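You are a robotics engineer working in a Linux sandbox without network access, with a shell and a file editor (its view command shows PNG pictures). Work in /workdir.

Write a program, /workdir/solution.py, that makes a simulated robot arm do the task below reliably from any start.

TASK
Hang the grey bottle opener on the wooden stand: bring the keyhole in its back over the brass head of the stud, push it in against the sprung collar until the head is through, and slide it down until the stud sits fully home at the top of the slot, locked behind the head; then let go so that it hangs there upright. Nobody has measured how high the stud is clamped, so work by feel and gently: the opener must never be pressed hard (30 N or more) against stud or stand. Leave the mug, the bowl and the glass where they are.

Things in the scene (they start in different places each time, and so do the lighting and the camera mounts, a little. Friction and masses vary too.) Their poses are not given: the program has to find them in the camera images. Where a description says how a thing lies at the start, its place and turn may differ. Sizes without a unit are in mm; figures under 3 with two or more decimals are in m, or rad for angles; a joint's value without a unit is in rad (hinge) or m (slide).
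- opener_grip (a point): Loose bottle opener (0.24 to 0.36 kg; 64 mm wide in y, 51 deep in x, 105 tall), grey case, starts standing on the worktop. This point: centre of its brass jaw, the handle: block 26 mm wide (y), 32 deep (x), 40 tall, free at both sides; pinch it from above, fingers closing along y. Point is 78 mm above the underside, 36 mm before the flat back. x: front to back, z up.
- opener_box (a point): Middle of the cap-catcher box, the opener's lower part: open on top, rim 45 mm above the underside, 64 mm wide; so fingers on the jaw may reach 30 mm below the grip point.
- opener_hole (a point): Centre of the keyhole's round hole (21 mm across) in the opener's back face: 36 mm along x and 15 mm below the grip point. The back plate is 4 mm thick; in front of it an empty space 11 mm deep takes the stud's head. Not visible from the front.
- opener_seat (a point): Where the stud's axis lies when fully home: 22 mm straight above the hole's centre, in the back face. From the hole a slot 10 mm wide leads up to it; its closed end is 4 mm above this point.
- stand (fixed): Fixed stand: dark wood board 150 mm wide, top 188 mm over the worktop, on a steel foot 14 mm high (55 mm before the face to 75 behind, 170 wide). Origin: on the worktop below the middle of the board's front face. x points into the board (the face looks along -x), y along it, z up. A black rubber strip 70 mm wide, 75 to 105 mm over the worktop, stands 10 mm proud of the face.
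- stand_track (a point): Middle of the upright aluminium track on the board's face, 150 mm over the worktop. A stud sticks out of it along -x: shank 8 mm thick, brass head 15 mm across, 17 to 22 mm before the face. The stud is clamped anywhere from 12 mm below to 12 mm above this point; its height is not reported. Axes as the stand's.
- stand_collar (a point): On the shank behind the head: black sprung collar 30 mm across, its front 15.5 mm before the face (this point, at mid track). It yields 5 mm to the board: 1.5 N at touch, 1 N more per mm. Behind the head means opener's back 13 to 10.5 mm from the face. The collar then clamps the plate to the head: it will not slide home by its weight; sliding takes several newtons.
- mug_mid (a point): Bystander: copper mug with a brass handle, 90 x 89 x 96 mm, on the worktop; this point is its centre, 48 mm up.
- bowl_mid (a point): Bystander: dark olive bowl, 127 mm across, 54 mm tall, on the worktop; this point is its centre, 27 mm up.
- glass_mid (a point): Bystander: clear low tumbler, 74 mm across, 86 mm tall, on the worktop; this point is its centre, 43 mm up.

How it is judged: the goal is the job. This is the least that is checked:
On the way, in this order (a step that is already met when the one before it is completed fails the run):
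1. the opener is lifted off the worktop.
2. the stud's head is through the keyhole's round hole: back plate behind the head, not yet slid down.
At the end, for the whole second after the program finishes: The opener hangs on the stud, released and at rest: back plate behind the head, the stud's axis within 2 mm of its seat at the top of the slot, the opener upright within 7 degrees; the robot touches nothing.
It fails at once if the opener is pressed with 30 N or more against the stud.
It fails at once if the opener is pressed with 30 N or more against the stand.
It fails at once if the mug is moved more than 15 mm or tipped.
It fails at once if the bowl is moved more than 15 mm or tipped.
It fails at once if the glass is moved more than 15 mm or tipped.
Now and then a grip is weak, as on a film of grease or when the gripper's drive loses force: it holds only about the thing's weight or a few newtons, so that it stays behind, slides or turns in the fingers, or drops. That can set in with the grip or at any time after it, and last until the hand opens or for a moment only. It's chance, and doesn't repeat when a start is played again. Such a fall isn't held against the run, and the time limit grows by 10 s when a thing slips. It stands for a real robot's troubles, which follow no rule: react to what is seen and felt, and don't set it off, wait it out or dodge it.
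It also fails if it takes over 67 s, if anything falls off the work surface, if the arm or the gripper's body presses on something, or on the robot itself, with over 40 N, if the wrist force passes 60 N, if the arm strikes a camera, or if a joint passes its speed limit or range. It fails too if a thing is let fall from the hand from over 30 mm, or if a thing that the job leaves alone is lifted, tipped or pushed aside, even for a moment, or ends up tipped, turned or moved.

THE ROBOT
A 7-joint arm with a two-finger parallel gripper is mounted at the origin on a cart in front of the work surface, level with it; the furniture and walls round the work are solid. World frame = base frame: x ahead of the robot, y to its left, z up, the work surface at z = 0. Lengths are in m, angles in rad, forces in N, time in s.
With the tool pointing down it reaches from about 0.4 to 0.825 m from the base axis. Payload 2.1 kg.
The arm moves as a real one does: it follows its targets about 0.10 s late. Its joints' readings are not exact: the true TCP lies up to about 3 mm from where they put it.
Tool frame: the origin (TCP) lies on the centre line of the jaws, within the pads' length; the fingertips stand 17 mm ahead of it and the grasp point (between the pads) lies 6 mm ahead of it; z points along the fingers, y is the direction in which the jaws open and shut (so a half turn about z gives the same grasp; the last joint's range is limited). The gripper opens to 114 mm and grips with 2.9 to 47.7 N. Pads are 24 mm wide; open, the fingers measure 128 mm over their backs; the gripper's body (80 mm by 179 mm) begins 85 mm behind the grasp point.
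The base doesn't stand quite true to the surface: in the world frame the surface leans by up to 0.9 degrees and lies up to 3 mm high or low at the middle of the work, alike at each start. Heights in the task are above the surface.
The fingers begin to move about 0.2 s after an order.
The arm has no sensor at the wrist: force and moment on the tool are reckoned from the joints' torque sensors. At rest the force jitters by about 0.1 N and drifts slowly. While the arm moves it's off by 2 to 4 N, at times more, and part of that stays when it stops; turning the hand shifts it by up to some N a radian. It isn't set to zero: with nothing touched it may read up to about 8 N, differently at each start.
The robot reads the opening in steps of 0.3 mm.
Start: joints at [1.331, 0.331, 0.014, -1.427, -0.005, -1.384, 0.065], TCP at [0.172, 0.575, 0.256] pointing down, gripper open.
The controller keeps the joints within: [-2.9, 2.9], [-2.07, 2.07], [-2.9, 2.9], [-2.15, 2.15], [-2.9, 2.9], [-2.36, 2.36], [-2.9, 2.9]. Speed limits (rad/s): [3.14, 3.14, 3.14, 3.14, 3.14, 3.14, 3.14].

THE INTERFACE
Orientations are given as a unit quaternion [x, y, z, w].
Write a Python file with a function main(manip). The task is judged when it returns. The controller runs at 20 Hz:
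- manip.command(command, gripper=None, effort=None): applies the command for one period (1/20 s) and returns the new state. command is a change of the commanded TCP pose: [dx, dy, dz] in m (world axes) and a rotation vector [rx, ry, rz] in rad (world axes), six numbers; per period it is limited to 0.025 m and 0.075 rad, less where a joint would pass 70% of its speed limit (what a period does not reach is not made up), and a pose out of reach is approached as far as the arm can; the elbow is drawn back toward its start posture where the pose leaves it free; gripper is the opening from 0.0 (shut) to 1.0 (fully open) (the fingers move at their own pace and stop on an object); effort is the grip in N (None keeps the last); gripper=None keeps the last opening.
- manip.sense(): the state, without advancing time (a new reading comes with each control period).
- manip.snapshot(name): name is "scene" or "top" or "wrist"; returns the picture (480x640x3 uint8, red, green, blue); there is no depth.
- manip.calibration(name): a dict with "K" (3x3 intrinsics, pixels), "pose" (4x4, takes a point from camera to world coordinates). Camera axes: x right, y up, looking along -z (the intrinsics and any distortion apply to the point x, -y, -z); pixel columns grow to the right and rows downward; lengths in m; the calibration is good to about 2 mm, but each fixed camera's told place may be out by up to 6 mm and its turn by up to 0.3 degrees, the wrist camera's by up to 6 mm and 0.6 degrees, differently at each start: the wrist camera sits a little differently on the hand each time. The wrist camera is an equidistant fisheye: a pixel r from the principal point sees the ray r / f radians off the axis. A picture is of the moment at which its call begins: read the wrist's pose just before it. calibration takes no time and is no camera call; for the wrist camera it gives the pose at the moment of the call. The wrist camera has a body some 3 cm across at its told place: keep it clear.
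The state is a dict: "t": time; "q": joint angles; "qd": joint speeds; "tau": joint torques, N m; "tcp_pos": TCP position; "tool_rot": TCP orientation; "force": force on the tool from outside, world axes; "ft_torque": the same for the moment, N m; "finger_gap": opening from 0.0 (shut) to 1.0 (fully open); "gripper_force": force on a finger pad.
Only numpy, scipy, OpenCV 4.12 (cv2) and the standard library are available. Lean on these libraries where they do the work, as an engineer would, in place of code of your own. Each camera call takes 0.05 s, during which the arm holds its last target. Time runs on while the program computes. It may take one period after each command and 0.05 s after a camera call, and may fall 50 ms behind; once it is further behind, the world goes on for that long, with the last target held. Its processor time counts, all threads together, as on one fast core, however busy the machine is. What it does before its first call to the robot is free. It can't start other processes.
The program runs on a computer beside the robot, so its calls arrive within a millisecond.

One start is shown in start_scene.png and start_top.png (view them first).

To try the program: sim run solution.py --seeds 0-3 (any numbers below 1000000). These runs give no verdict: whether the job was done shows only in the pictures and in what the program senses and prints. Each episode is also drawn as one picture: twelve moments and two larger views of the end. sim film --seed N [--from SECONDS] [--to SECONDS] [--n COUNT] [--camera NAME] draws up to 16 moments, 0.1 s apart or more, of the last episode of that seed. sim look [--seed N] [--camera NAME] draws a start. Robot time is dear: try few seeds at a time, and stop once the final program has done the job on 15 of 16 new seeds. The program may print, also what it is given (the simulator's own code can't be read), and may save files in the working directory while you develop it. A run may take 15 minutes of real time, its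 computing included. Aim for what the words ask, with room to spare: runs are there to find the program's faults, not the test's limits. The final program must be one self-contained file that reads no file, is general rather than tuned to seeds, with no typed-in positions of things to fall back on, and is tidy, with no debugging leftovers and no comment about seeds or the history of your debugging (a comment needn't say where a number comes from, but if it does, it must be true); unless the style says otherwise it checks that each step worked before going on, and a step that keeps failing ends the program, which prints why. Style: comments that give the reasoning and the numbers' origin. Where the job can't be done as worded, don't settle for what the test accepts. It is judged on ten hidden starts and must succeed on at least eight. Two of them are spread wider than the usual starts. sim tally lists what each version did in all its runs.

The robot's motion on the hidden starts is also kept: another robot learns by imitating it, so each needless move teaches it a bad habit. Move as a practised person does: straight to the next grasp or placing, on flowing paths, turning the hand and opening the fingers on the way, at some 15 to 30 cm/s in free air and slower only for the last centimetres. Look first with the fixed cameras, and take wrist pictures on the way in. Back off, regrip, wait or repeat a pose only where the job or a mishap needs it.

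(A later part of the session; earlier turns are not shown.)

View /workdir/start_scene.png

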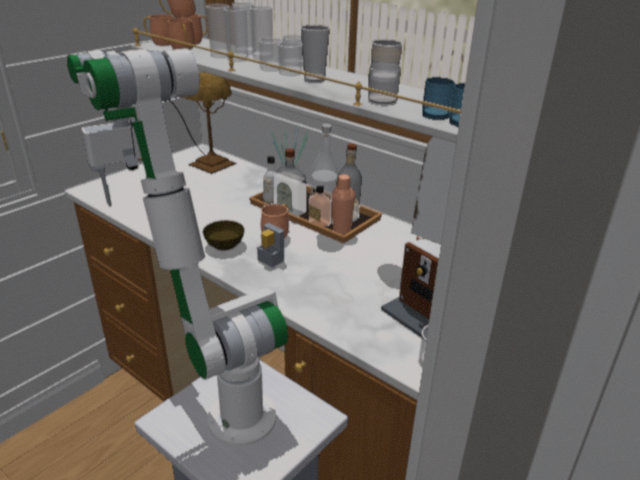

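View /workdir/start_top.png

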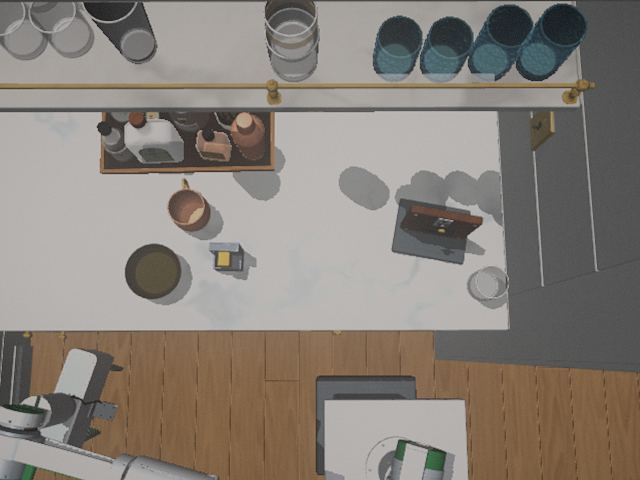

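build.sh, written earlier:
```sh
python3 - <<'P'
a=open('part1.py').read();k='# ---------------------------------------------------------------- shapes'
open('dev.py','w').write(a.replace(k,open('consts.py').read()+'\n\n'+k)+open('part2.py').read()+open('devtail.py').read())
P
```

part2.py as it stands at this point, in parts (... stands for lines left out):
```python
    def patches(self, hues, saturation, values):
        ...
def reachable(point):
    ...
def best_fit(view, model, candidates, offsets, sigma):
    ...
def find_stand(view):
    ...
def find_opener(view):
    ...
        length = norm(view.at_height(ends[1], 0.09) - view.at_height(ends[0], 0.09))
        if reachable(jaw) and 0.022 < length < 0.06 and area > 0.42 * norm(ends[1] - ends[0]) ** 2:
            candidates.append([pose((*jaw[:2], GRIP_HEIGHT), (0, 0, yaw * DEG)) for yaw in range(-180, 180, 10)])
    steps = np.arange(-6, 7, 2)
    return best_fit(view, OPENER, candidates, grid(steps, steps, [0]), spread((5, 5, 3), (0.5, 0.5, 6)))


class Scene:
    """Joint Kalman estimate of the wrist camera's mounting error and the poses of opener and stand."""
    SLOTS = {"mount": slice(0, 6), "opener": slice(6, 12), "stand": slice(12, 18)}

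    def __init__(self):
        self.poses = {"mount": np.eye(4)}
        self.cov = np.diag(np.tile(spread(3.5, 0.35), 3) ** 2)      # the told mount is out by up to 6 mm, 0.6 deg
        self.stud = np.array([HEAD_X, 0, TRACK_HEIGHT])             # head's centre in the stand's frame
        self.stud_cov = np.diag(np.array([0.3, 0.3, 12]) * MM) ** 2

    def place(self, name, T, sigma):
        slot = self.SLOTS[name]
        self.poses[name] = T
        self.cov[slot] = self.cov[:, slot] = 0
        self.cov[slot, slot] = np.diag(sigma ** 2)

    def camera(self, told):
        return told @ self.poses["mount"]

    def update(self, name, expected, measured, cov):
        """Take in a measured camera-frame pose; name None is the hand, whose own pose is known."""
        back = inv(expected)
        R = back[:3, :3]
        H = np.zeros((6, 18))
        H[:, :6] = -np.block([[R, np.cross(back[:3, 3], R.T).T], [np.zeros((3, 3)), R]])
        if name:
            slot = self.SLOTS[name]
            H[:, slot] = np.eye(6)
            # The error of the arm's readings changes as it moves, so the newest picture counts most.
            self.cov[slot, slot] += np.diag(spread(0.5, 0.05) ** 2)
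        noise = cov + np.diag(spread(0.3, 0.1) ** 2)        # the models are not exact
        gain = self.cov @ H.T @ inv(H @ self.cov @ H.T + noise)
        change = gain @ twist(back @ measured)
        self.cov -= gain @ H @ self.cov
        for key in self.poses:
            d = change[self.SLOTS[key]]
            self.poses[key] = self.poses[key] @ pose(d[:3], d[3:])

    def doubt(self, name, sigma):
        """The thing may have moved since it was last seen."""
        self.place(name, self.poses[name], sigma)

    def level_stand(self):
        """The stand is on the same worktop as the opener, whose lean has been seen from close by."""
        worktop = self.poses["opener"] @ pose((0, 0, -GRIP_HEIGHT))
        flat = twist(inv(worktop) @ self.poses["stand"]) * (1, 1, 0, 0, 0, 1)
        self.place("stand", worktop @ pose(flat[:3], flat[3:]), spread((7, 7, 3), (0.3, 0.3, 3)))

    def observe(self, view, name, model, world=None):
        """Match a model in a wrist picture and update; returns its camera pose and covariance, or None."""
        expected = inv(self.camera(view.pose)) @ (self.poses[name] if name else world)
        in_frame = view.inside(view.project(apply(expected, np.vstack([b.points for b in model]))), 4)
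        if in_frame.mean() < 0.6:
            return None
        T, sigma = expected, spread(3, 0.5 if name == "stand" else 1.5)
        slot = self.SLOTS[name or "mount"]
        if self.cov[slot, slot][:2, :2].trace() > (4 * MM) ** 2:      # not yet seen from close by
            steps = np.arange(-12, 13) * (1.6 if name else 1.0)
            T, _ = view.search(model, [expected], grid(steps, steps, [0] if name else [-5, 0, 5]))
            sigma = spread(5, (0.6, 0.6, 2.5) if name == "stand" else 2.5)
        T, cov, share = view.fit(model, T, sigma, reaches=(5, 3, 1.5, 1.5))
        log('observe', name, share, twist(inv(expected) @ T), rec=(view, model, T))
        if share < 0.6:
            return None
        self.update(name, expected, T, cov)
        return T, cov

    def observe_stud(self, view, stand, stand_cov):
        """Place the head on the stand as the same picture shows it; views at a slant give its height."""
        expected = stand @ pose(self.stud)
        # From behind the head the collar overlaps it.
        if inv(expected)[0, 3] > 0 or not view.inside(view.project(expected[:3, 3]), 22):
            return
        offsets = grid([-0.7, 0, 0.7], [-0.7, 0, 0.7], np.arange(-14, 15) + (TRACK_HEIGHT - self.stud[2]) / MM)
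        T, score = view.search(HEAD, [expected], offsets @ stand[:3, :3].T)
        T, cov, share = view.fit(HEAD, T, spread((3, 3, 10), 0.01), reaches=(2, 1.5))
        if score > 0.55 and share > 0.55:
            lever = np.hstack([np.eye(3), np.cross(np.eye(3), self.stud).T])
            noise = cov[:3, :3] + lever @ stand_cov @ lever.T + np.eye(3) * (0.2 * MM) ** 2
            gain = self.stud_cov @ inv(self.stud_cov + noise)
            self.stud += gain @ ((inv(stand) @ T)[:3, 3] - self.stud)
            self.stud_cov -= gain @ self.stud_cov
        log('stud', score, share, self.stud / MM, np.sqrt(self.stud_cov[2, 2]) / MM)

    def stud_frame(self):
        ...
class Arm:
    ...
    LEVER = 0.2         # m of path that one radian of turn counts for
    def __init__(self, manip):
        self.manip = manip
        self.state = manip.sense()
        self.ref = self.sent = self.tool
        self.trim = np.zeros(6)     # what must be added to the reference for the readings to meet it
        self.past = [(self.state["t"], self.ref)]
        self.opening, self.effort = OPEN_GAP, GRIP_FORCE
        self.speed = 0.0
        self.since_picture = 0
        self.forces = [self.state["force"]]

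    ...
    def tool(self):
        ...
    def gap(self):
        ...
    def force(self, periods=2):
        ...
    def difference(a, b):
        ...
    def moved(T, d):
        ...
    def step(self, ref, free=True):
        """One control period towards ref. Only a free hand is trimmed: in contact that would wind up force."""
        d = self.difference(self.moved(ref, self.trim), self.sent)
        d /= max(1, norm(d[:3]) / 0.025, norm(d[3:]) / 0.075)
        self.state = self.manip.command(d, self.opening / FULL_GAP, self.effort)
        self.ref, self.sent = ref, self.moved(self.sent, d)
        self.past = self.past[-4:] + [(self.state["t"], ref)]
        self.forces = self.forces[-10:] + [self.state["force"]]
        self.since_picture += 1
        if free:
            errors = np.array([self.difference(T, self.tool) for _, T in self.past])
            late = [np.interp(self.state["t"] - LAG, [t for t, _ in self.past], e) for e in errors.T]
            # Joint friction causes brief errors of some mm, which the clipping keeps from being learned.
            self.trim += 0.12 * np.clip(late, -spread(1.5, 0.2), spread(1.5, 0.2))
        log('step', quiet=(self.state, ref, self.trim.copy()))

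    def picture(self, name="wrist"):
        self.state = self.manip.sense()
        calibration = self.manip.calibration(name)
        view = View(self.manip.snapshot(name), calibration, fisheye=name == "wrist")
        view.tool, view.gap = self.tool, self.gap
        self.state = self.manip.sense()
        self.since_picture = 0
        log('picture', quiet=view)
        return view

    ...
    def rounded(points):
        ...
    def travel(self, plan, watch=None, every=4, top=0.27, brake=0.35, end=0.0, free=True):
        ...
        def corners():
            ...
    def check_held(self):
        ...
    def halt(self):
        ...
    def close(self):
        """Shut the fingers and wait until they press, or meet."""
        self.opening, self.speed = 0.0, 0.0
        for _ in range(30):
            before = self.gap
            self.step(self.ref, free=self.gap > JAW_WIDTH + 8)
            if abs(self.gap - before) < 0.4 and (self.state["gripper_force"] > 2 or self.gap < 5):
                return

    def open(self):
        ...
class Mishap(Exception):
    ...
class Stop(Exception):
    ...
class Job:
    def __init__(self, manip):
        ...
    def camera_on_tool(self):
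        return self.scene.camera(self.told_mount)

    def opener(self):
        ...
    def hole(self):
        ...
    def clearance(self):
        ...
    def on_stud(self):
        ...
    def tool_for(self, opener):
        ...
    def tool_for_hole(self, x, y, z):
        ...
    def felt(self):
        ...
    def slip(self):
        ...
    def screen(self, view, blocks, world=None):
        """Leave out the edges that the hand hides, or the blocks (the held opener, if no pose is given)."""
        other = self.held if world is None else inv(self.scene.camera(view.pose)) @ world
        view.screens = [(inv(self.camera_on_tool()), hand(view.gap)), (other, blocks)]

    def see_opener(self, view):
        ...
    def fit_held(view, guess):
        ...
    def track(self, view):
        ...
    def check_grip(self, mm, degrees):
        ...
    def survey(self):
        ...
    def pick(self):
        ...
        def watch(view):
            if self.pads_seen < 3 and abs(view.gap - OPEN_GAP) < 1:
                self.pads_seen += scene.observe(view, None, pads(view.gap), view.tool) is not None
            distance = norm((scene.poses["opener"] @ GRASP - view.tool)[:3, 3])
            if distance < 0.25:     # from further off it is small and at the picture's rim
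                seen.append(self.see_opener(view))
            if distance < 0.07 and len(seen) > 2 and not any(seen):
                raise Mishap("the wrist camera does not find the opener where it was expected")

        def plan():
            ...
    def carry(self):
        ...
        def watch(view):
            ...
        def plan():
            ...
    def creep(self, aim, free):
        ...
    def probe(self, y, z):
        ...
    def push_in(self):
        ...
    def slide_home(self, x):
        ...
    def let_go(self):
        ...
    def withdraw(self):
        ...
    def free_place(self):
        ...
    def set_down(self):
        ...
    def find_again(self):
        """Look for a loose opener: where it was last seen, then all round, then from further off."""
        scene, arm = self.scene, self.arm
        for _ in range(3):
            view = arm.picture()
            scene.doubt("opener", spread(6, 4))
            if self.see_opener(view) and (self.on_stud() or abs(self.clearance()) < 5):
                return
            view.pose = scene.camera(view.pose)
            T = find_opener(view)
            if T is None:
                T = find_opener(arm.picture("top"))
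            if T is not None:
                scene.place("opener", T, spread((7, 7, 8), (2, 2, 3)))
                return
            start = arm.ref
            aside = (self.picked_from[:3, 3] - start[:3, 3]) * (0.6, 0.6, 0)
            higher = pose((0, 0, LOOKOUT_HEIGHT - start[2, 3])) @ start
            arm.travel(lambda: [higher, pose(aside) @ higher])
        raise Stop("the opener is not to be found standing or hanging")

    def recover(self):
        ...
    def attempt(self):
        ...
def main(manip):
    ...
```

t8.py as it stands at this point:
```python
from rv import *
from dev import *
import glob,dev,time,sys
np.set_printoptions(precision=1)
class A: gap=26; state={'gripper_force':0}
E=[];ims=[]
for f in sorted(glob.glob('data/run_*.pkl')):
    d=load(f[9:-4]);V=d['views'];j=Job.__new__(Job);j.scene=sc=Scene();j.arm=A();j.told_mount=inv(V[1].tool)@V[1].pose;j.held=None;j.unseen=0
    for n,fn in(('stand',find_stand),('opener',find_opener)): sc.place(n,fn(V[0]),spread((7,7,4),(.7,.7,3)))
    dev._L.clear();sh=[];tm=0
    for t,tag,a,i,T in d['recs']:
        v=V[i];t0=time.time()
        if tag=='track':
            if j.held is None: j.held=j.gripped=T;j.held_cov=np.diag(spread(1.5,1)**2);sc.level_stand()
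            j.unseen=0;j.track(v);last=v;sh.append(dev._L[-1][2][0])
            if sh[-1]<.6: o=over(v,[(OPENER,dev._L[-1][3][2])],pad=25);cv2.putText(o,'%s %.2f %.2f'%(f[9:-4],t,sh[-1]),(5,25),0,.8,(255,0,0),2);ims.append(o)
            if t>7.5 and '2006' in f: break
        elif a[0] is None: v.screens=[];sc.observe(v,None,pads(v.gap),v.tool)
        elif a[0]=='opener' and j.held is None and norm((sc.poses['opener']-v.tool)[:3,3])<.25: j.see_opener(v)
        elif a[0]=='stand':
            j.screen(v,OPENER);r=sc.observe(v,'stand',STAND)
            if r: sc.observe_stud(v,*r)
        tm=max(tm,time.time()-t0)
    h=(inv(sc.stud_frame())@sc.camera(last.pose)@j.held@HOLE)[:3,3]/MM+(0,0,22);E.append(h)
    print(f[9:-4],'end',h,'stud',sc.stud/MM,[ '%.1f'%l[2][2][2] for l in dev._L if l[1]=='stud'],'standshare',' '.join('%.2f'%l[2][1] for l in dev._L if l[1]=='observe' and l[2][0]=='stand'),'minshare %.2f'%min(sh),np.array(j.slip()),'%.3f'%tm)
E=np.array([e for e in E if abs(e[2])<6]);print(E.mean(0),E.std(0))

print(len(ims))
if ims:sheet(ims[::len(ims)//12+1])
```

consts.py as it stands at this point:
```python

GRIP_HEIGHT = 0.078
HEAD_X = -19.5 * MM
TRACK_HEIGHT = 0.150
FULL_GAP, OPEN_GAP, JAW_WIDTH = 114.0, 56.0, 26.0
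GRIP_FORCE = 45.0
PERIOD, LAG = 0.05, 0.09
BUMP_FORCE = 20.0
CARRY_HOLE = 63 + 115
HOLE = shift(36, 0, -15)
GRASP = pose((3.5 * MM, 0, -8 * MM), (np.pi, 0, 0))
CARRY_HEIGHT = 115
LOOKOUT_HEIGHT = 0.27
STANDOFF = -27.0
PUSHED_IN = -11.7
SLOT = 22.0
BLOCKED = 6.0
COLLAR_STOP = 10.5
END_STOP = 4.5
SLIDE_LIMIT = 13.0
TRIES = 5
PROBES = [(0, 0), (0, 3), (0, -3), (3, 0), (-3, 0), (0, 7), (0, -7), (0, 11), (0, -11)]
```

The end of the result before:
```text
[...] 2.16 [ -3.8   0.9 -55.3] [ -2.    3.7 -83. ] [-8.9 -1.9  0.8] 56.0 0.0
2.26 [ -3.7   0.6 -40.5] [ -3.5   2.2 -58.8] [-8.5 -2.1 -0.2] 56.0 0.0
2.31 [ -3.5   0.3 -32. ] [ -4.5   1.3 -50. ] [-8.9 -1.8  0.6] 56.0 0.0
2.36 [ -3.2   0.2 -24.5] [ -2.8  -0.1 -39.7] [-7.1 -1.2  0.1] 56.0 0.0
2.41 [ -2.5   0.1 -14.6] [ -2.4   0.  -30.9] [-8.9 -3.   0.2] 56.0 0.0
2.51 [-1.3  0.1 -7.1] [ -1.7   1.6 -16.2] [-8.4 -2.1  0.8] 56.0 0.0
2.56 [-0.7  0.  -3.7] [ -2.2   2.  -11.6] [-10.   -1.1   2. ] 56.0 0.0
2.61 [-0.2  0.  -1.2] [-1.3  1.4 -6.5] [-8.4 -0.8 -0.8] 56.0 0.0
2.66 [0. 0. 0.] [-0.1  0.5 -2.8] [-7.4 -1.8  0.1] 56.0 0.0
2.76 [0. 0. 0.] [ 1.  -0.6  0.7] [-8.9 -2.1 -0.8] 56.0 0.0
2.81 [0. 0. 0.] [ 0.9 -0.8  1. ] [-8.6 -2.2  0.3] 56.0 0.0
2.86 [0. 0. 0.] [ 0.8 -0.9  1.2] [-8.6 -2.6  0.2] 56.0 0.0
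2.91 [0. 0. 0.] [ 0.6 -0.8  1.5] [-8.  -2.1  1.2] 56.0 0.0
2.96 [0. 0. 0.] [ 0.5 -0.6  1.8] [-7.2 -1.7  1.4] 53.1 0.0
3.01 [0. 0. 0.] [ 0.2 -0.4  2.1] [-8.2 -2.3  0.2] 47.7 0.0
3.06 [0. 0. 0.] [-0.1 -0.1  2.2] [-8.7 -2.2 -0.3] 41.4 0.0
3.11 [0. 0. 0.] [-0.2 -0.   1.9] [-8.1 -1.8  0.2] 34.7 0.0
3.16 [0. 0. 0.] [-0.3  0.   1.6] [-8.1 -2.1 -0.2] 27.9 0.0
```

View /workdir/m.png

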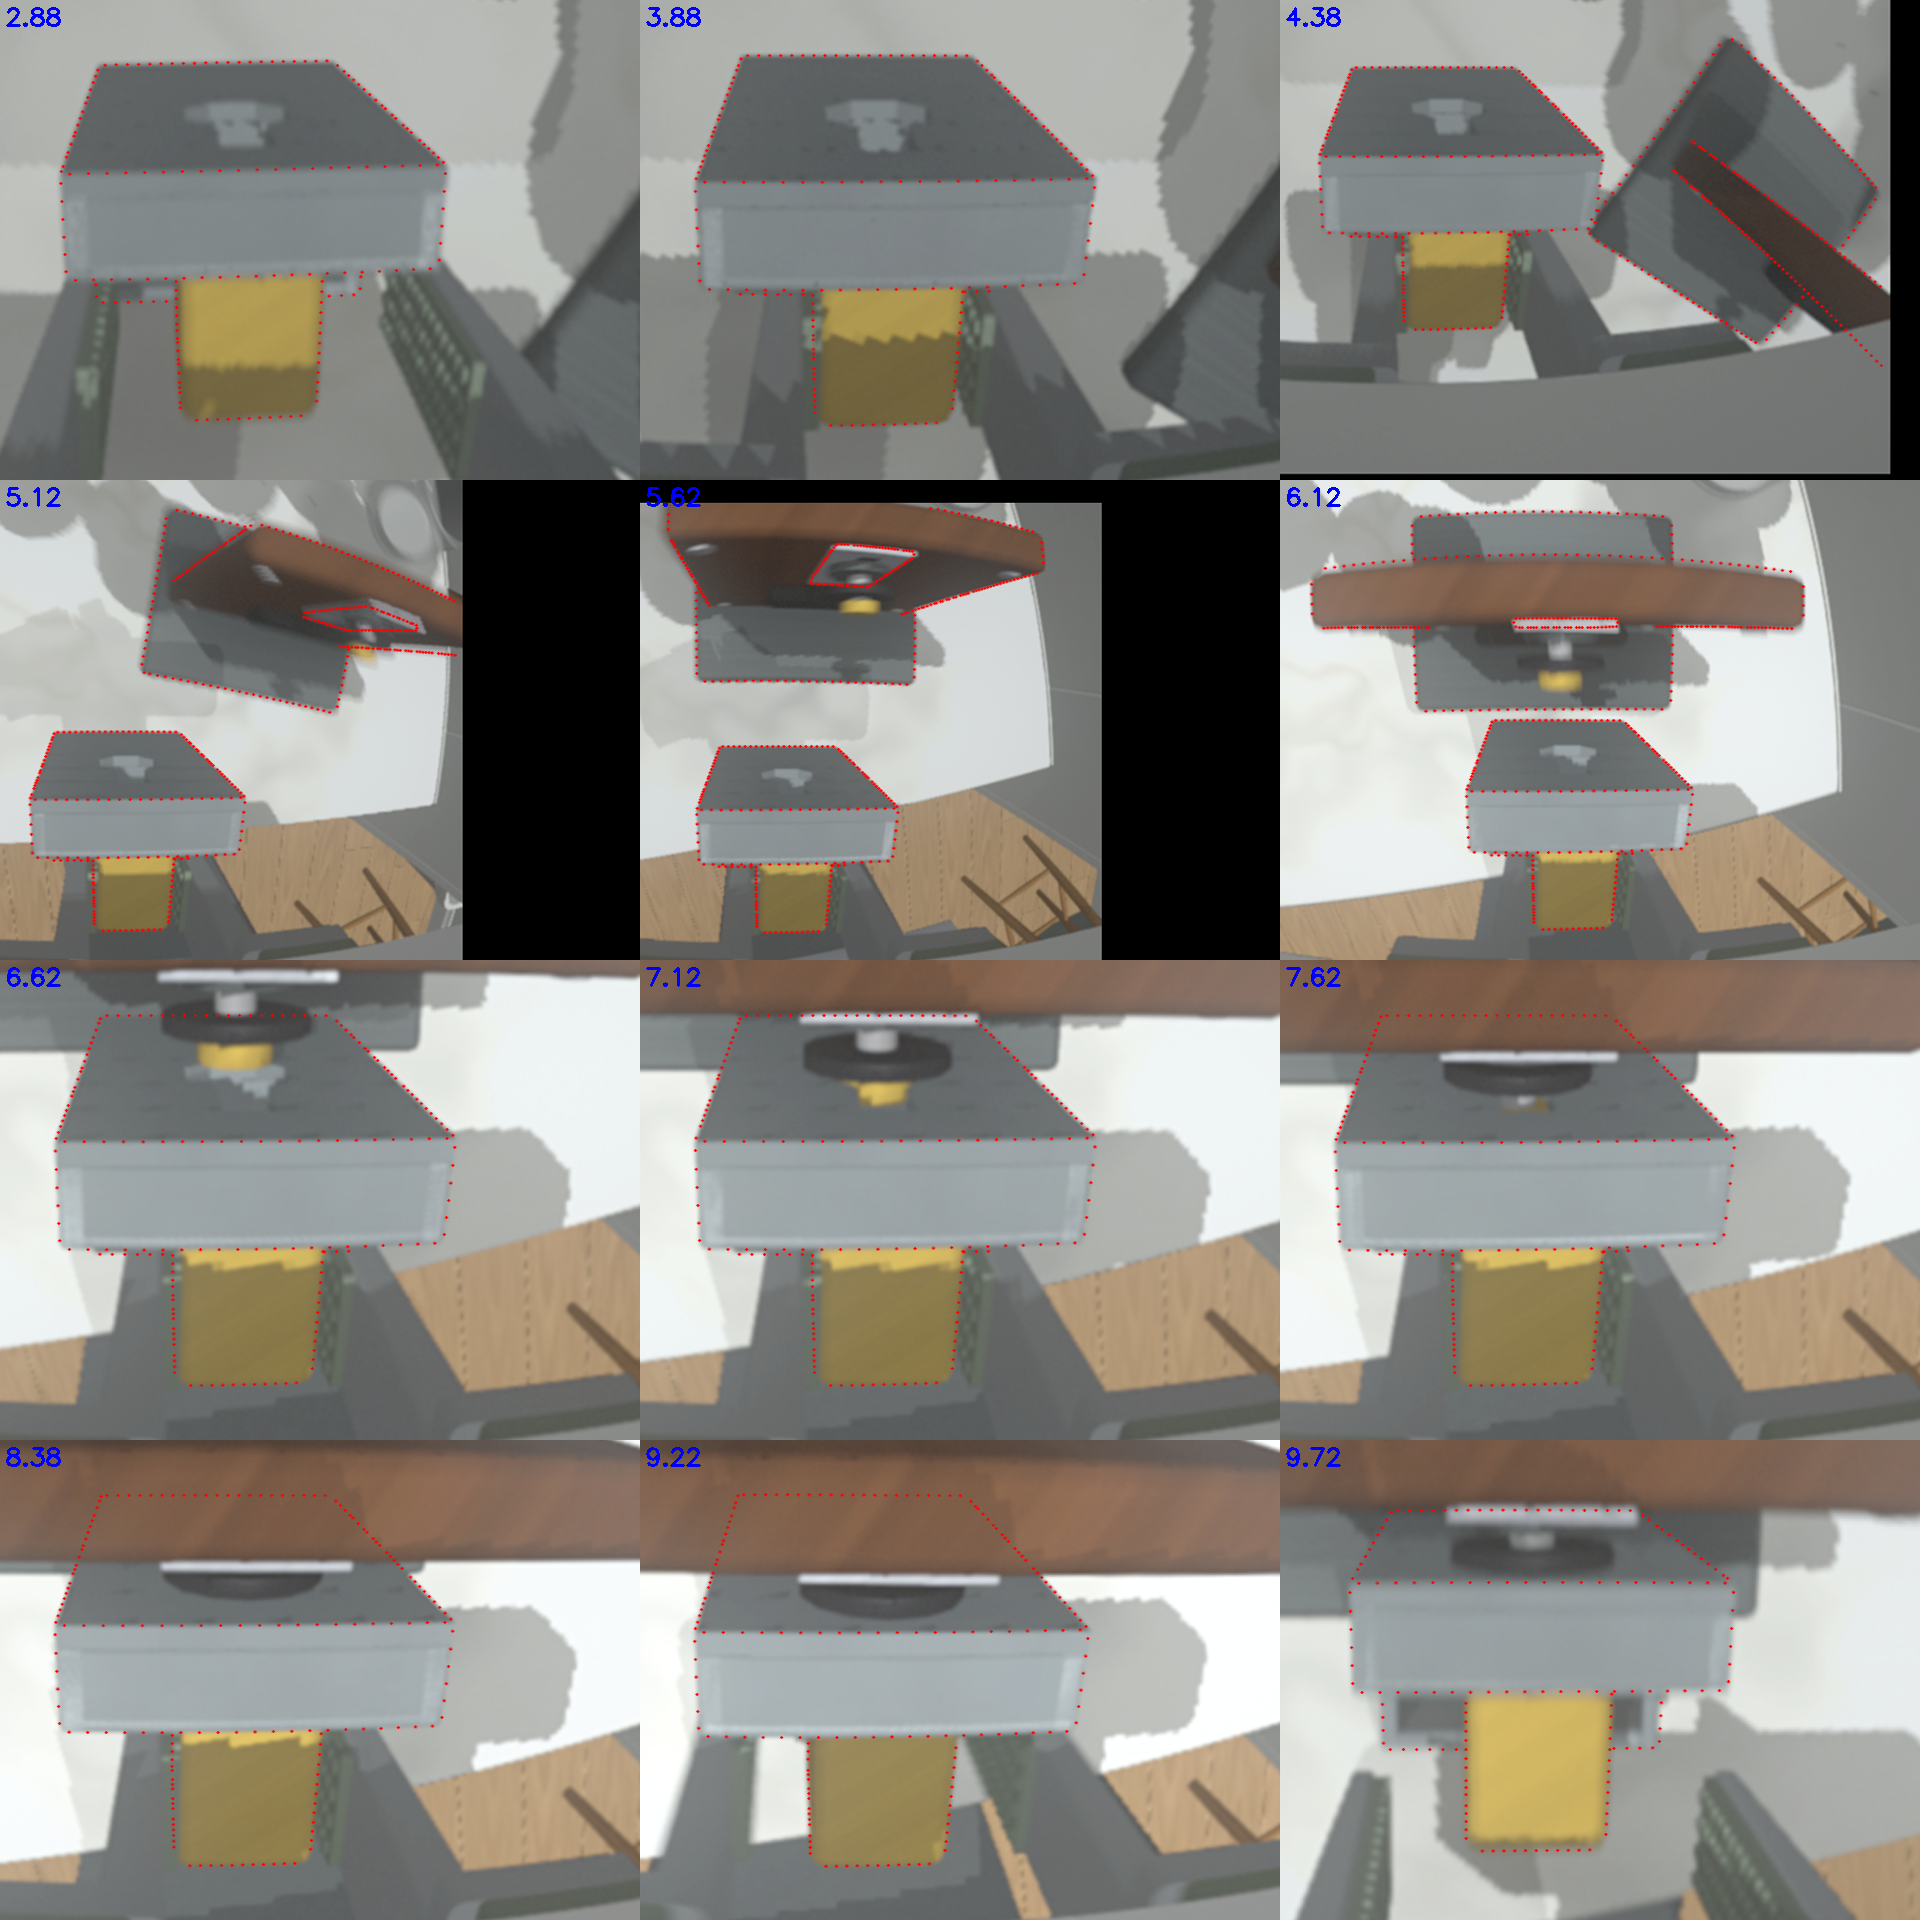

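```bash
cd /workdir; python3 - <<'E'
s=open('part2.py').read()
a=s.index("class Scene:");b=s.index("    def observe_stud")
s=s[:a]+'''class Scene:
    """Joint Kalman estimate of the opener's and the stand's poses and of the wrist camera's own errors.

    Those are its mounting and its delay: a blurred picture shows the middle of its exposure.
    """
    SLOTS = {"mount": slice(0, 6), "opener": slice(6, 12), "stand": slice(12, 18)}

    def __init__(self):
        self.poses = {"mount": np.eye(4)}
        self.delay = 0.008
        # The told mount is out by up to 6 mm and 0.6 degrees; the last entry is the delay's.
        self.cov = np.diag(np.r_[np.tile(spread(3.5, 0.35), 3), 0.007] ** 2)
        self.stud = np.array([HEAD_X, 0, TRACK_HEIGHT])             # the head's centre in the stand's frame
        self.stud_cov = np.diag(np.array([0.3, 0.3, 12]) * MM) ** 2

    def place(self, name, T, sigma):
        slot = self.SLOTS[name]
        self.poses[name] = T
        self.cov[slot] = self.cov[:, slot] = 0
        self.cov[slot, slot] = np.diag(sigma ** 2)

    def level_stand(self):
        """The stand is on the same worktop as the opener, whose lean has been seen from close by."""
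        worktop = self.poses["opener"] @ pose((0, 0, -GRIP_HEIGHT))
        flat = twist(inv(worktop) @ self.poses["stand"]) * (1, 1, 0, 0, 0, 1)
        self.place("stand", worktop @ pose(flat[:3], flat[3:]), spread((7, 7, 3), (0.4, 0.4, 3)))

    def camera(self, view):
        """Where the wrist camera really was when it took a picture."""
        return view.pose @ pose(*np.split(-self.delay * view.velocity, 2)) @ self.poses["mount"]

    def update(self, name, velocity, expected, measured, cov):
        """Take in a measured camera-frame pose; name None is the hand, which moves with the camera."""
        back = inv(expected)
        R = back[:3, :3]
        H = np.zeros((6, 19))
        H[:, :6] = -np.block([[R, np.cross(back[:3, 3], R.T).T], [np.zeros((3, 3)), R]])
        noise = cov + np.diag(spread(0.3, 0.1) ** 2)        # the models are not exact
        if name:
            slot = self.SLOTS[name]
            H[:, slot] = np.eye(6)
            H[:, 18] = -H[:, :6] @ velocity
            noise += np.outer(H[:, 18], H[:, 18]) * (0.3 * self.delay) ** 2     # nor is the velocity
            # The error of the arm's readings changes as it moves, so the newest picture counts most.
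            self.cov[slot, slot] += np.diag(spread(0.5, 0.05) ** 2)
        gain = self.cov @ H.T @ inv(H @ self.cov @ H.T + noise)
        change = gain @ twist(back @ measured)
        self.cov -= gain @ H @ self.cov
        self.delay += change[18]
        for key in self.poses:
            self.poses[key] = self.poses[key] @ pose(*np.split(change[self.SLOTS[key]], 2))

    def observe(self, view, name, model):
        """Match a model in a wrist picture and update; returns its camera pose and covariance, or None."""
        if name:
            expected = inv(self.camera(view)) @ self.poses[name]
        else:
            expected = inv(view.pose @ self.poses["mount"]) @ view.tool
        in_frame = view.inside(view.project(apply(expected, np.vstack([b.points for b in model]))), 4)
        if in_frame.mean() < 0.6:
            return None
        slot = self.SLOTS[name or "mount"]
        doubt = np.sqrt(self.cov[slot, slot][:2, :2].trace())
        sigma = spread(4, (0.7, 0.7, 2) if name == "stand" else 2)
        T, cov, share = view.fit(model, expected, sigma)
        if doubt > 6 * MM or share < 0.8:       # it may be further off than the edges can be followed
            steps = np.arange(-10, 11) * (2 if doubt > 6 * MM else 1)
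            guess, _ = view.search(model, [expected], grid(steps, steps, [-5, 0, 5]))
            T, cov, share = max((T, cov, share), view.fit(model, guess, sigma), key=lambda fit: fit[2])
        log('observe', name, share, twist(inv(expected) @ T), self.delay * 1e3, rec=(view, model, T))
        if share < 0.65:
            return None
        self.update(name, view.velocity, expected, T, cov)
        return T, cov

'''+s[b:]
s=s.replace("return self.scene.camera(self.told_mount)",'return self.told_mount @ self.scene.poses["mount"]').replace("self.scene.camera(view.pose)","self.scene.camera(view)").replace("view.pose = scene.camera(view.pose)","view.pose = scene.camera(view)").replace("pads(view.gap), view.tool)","pads(view.gap))")
s=s.replace('scene.doubt("opener", spread(6, 4))','scene.place("opener", scene.poses["opener"], spread(6, 4))')
s=s.replace('''        self.state = self.manip.command(d,''','''        self.previous = self.state["t"], self.tool
        self.state = self.manip.command(d,''')
s=s.replace('''        view.tool, view.gap = self.tool, self.gap
''','''        view.tool, view.gap = self.tool, self.gap
        then, before = self.previous
        view.velocity = twist(inv(before @ inv(view.tool) @ view.pose) @ view.pose) / (self.state["t"] - then)
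''')
s=s.replace('''        self.past = [(self.state["t"], self.ref)]
''','''        self.past = [(self.state["t"], self.ref)]
        self.previous = self.state["t"] - PERIOD, self.tool
''')
s=s.replace('''            if abs(self.gap - before) < 0.4 and (self.state["gripper_force"] > 2 or self.gap < 5):''','''            pressing = self.gap < JAW_WIDTH + 8 and self.state["gripper_force"] > 2
            if abs(self.gap - before) < 0.4 and (pressing or self.gap < 5):''')
open('part2.py','w').write(s)
t=open('t8.py').read()
t=t.replace("    dev._L.clear()","""    TS=[pose(s[0]['tcp_pos'],Rotation.from_quat(s[0]['tool_rot']).as_rotvec()) for s in d['steps']];PP=np.array([T[:3,3] for T in TS])
    for v in V:
        if not hasattr(v,'velocity'):
            k=norm(PP-v.tool[:3,3],axis=1).argmin();v.velocity=twist(inv(TS[k-1]@inv(v.tool)@v.pose)@v.pose)/.05
    dev._L.clear()""").replace("pads(v.gap),v.tool)","pads(v.gap))").replace("sc.camera(last.pose)","sc.camera(last)")
t=t.replace("sc.level_stand()","sc.level_stand();og=twist(inv(sc.poses['opener'])@sc.camera(v)@T);dl=sc.delay")
t=t.replace("print(f[9:-4],'end'","print(f[9:-4],'delay %.0f %.0f'%(dl*1e3,sc.delay*1e3),'grasperr',og[:3]/MM,og[3:5]/DEG,'end'").replace("'stud',sc.stud/MM,","")
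open('t8.py','w').write(t)
E
sed -i 's/GRASP = pose((3.5 \* MM, 0, -8 \* MM)/GRASP = pose((3.5 * MM, 0, -6 * MM)/' consts.py; sh build.sh; python3 t8.py
```

```text
Traceback (most recent call last):
  File "/workdir/t8.py", line 19, in <module>
    j.unseen=0;j.track(v);last=v;sh.append(dev._L[-1][2][0])
               ~~~~~~~^^^
  File "/workdir/dev.py", line 678, in track
    self.arm.check_held()
    ^^^^^^^^^^^^^^^^^^^
AttributeError: 'A' object has no attribute 'check_held'
```

```bash
cd /workdir; sed -i "s/^class A: gap=26;/class A: check_held=lambda s:0; gap=26;/" t8.py; python3 t8.py
```

```text
0.1665 delay 4 4 grasperr [-0.5  0.   0.1] [-0.   0.1] end [-11.1   0.    0.7] ['146.5', '146.5', '146.5', '146.5'] standshare 0.96 0.95 0.91 0.93 0.89 0.89 0.97 minshare 0.82 [1.4 2.2] 0.033
0.1691 delay 2 2 grasperr [-0.4 -0.2  0.5] [0.1 0.1] end [-11.3  -0.3   0.9] ['147.8', '148.1', '148.1', '148.1'] standshare 0.91 0.93 0.84 0.86 0.88 0.99 minshare 0.77 [0.1 0.8] 0.064
0.1694 delay 3 2 grasperr [-0.1 -0.2  0.5] [0.  0.1] end [-11.2  -0.2   0.5] ['156.5', '156.4', '156.3'] standshare 0.88 0.84 0.90 0.94 0.99 0.97 minshare 0.84 [0.2 0.4] 0.042
0.1772 delay 2 1 grasperr [-0.3  0.1  0. ] [ 0.1 -0.3] end [-10.9  -0.   -0.5] ['145.3', '145.8', '145.5', '145.7'] standshare 0.99 0.94 0.85 0.93 0.89 0.93 0.89 0.97 minshare 0.79 [0.7 0.1] 0.034
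0.1774 delay 3 2 grasperr [-0.5  0.   0. ] [-0.   0.1] end [-11.3   0.    0. ] ['158.2', '158.0', '158.0', '158.0'] standshare 0.86 0.82 0.89 0.85 0.83 0.86 0.99 minshare 0.83 [0.2 0.3] 0.035
0.1786 delay 3 2 grasperr [-0.5 -0.3  0.2] [-0. -0.] end [-11.1  -0.1  -0.3] ['150.2', '150.3', '150.2', '150.1'] standshare 0.91 0.94 0.86 0.91 0.91 0.81 0.98 minshare 0.86 [0.2 0.7] 0.040
0.1818 delay 6 4 grasperr [-0.2 -0.4  0.1] [0.  0.1] end [-11.1   0.1   0.3] ['140.0', '140.1', '140.2', '140.1'] standshare 0.95 0.94 0.88 0.90 0.85 0.83 0.97 minshare 0.83 [0.3 0.8] 0.043
0.1842 delay 3 3 grasperr [-0.3 -0.3 -0. ] [-0.1  0.2] end [-11.   -0.2   0.6] ['159.8', '160.2', '160.1', '160.2', '160.4'] standshare 0.91 0.88 0.85 0.87 0.90 0.87 0.98 minshare 0.77 [0.5 0.5] 0.041
0.1940 delay 17 16 grasperr [ 0.  -0.   0.4] [ 0.5 -0. ] end [-10.8  -0.3   1.4] ['158.2', '158.2'] standshare 0.71 0.57 0.62 0.53 0.73 0.67 0.73 0.91 minshare 0.87 [0.4 0.4] 0.041
0.1944 delay 4 1 grasperr [ 0.1 -0.1 -0. ] [-0.1  0. ] end [-11.4  -0.1   0.5] ['142.2', '142.2', '142.3', '142.4', '142.2'] standshare 0.92 0.94 0.94 0.89 0.90 0.88 0.98 0.98 minshare 0.72 [0.3 0.6] 0.042
0.2013 delay 2 1 grasperr [-0.3 -0.2  0.6] [0.1 0.1] end [-11.4  -0.8   0.2] ['159.9', '159.7', '159.6', '159.8'] standshare 0.86 0.86 0.90 0.88 0.88 0.88 0.99 minshare 0.90 [0.3 0.7] 0.034
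0.2066 delay 6 6 grasperr [-0.3 -0.2  0.5] [-0.  0.] end [-10.9   0.1   0.7] ['159.5', '159.6', '159.7', '159.6'] standshare 0.95 0.88 0.90 0.82 0.90 0.86 0.96 minshare 0.75 [0.2 1.1] 0.035
[-11.1  -0.1   0.4] [0.2 0.2 0.5]
0
```

```bash
cd /workdir; sed -e "s/glob.glob('data\/run_\*.pkl')/glob.glob('data\/run_0.1940.pkl')/" -e "s/            if r: sc.observe_stud(v,\*r)/            ims.append(over(v,[(STAND,dev._L[-1][3][2])]));print(dev._L[-1][2],v.velocity*1e3)\n            if r: sc.observe_stud(v,*r)/" t8.py > t8b.py; python3 t8b.py
```

View /workdir/m.png

```text
(np.float64(0.9624060150375939), array([ 0.,  0.,  0.,  0.,  0., -0.]), array([0., 0., 0., 0., 0., 0.]), 0) [  9.3 -74.5 260.4 -21.6  13.2 -37.6]
('stand', np.float64(0.7114427860696517), array([ 0.,  0., -0.,  0., -0.,  0.]), np.float64(16.658395170872293)) [ 114.4 -175.1  111.9  114.6  178.3 -666.2]
('stand', np.float64(0.5670995670995671), array([-0.,  0.,  0.,  0.,  0., -0.]), np.float64(16.284566021834536)) [ 165.8 -174.7  -66.4 -137.8  157.7 -747.5]
('stand', np.float64(0.625), array([ 0.,  0., -0.,  0.,  0., -0.]), np.float64(16.284566021834536)) [ 160.4 -120.8  -66.  -127.7   93.  -555.9]
('stand', np.float64(0.5304347826086957), array([0., 0., 0., 0., 0., 0.]), np.float64(16.284566021834536)) [ 169.6  -36.   -61.5 -127.2   52.3 -371.2]
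('stand', np.float64(0.7320574162679426), array([-0.,  0.,  0.,  0.,  0., -0.]), np.float64(16.284566021834536)) [127.7  70.5 -29.7 -69.1 -20.6 -30.3]
('stand', np.float64(0.6731517509727627), array([-0.,  0.,  0., -0.,  0., -0.]), np.float64(15.275865117375695)) [ 69.4 104.    7.   16.3  10.3  40.9]
('stand', np.float64(0.7333333333333333), array([-0.,  0.,  0., -0.,  0., -0.]), np.float64(15.404388318518102)) [-15.6  92.2  17.3  51.3   3.4  46.4]
('stand', np.float64(0.9109947643979057), array([ 0.,  0.,  0., -0., -0., -0.]), np.float64(15.586965659157858)) [  37.6   48.2   19.7  -12.9   26.5 -135.8]
0.1940 delay 17 16 grasperr [ 0.  -0.   0.4] [ 0.5 -0. ] end [-10.8  -0.3   1.4] ['158.2', '158.2'] standshare 0.71 0.57 0.62 0.53 0.73 0.67 0.73 0.91 minshare 0.87 [0.4 0.4] 0.062
[-10.8  -0.3   1.4] [0. 0. 0.]
9
```

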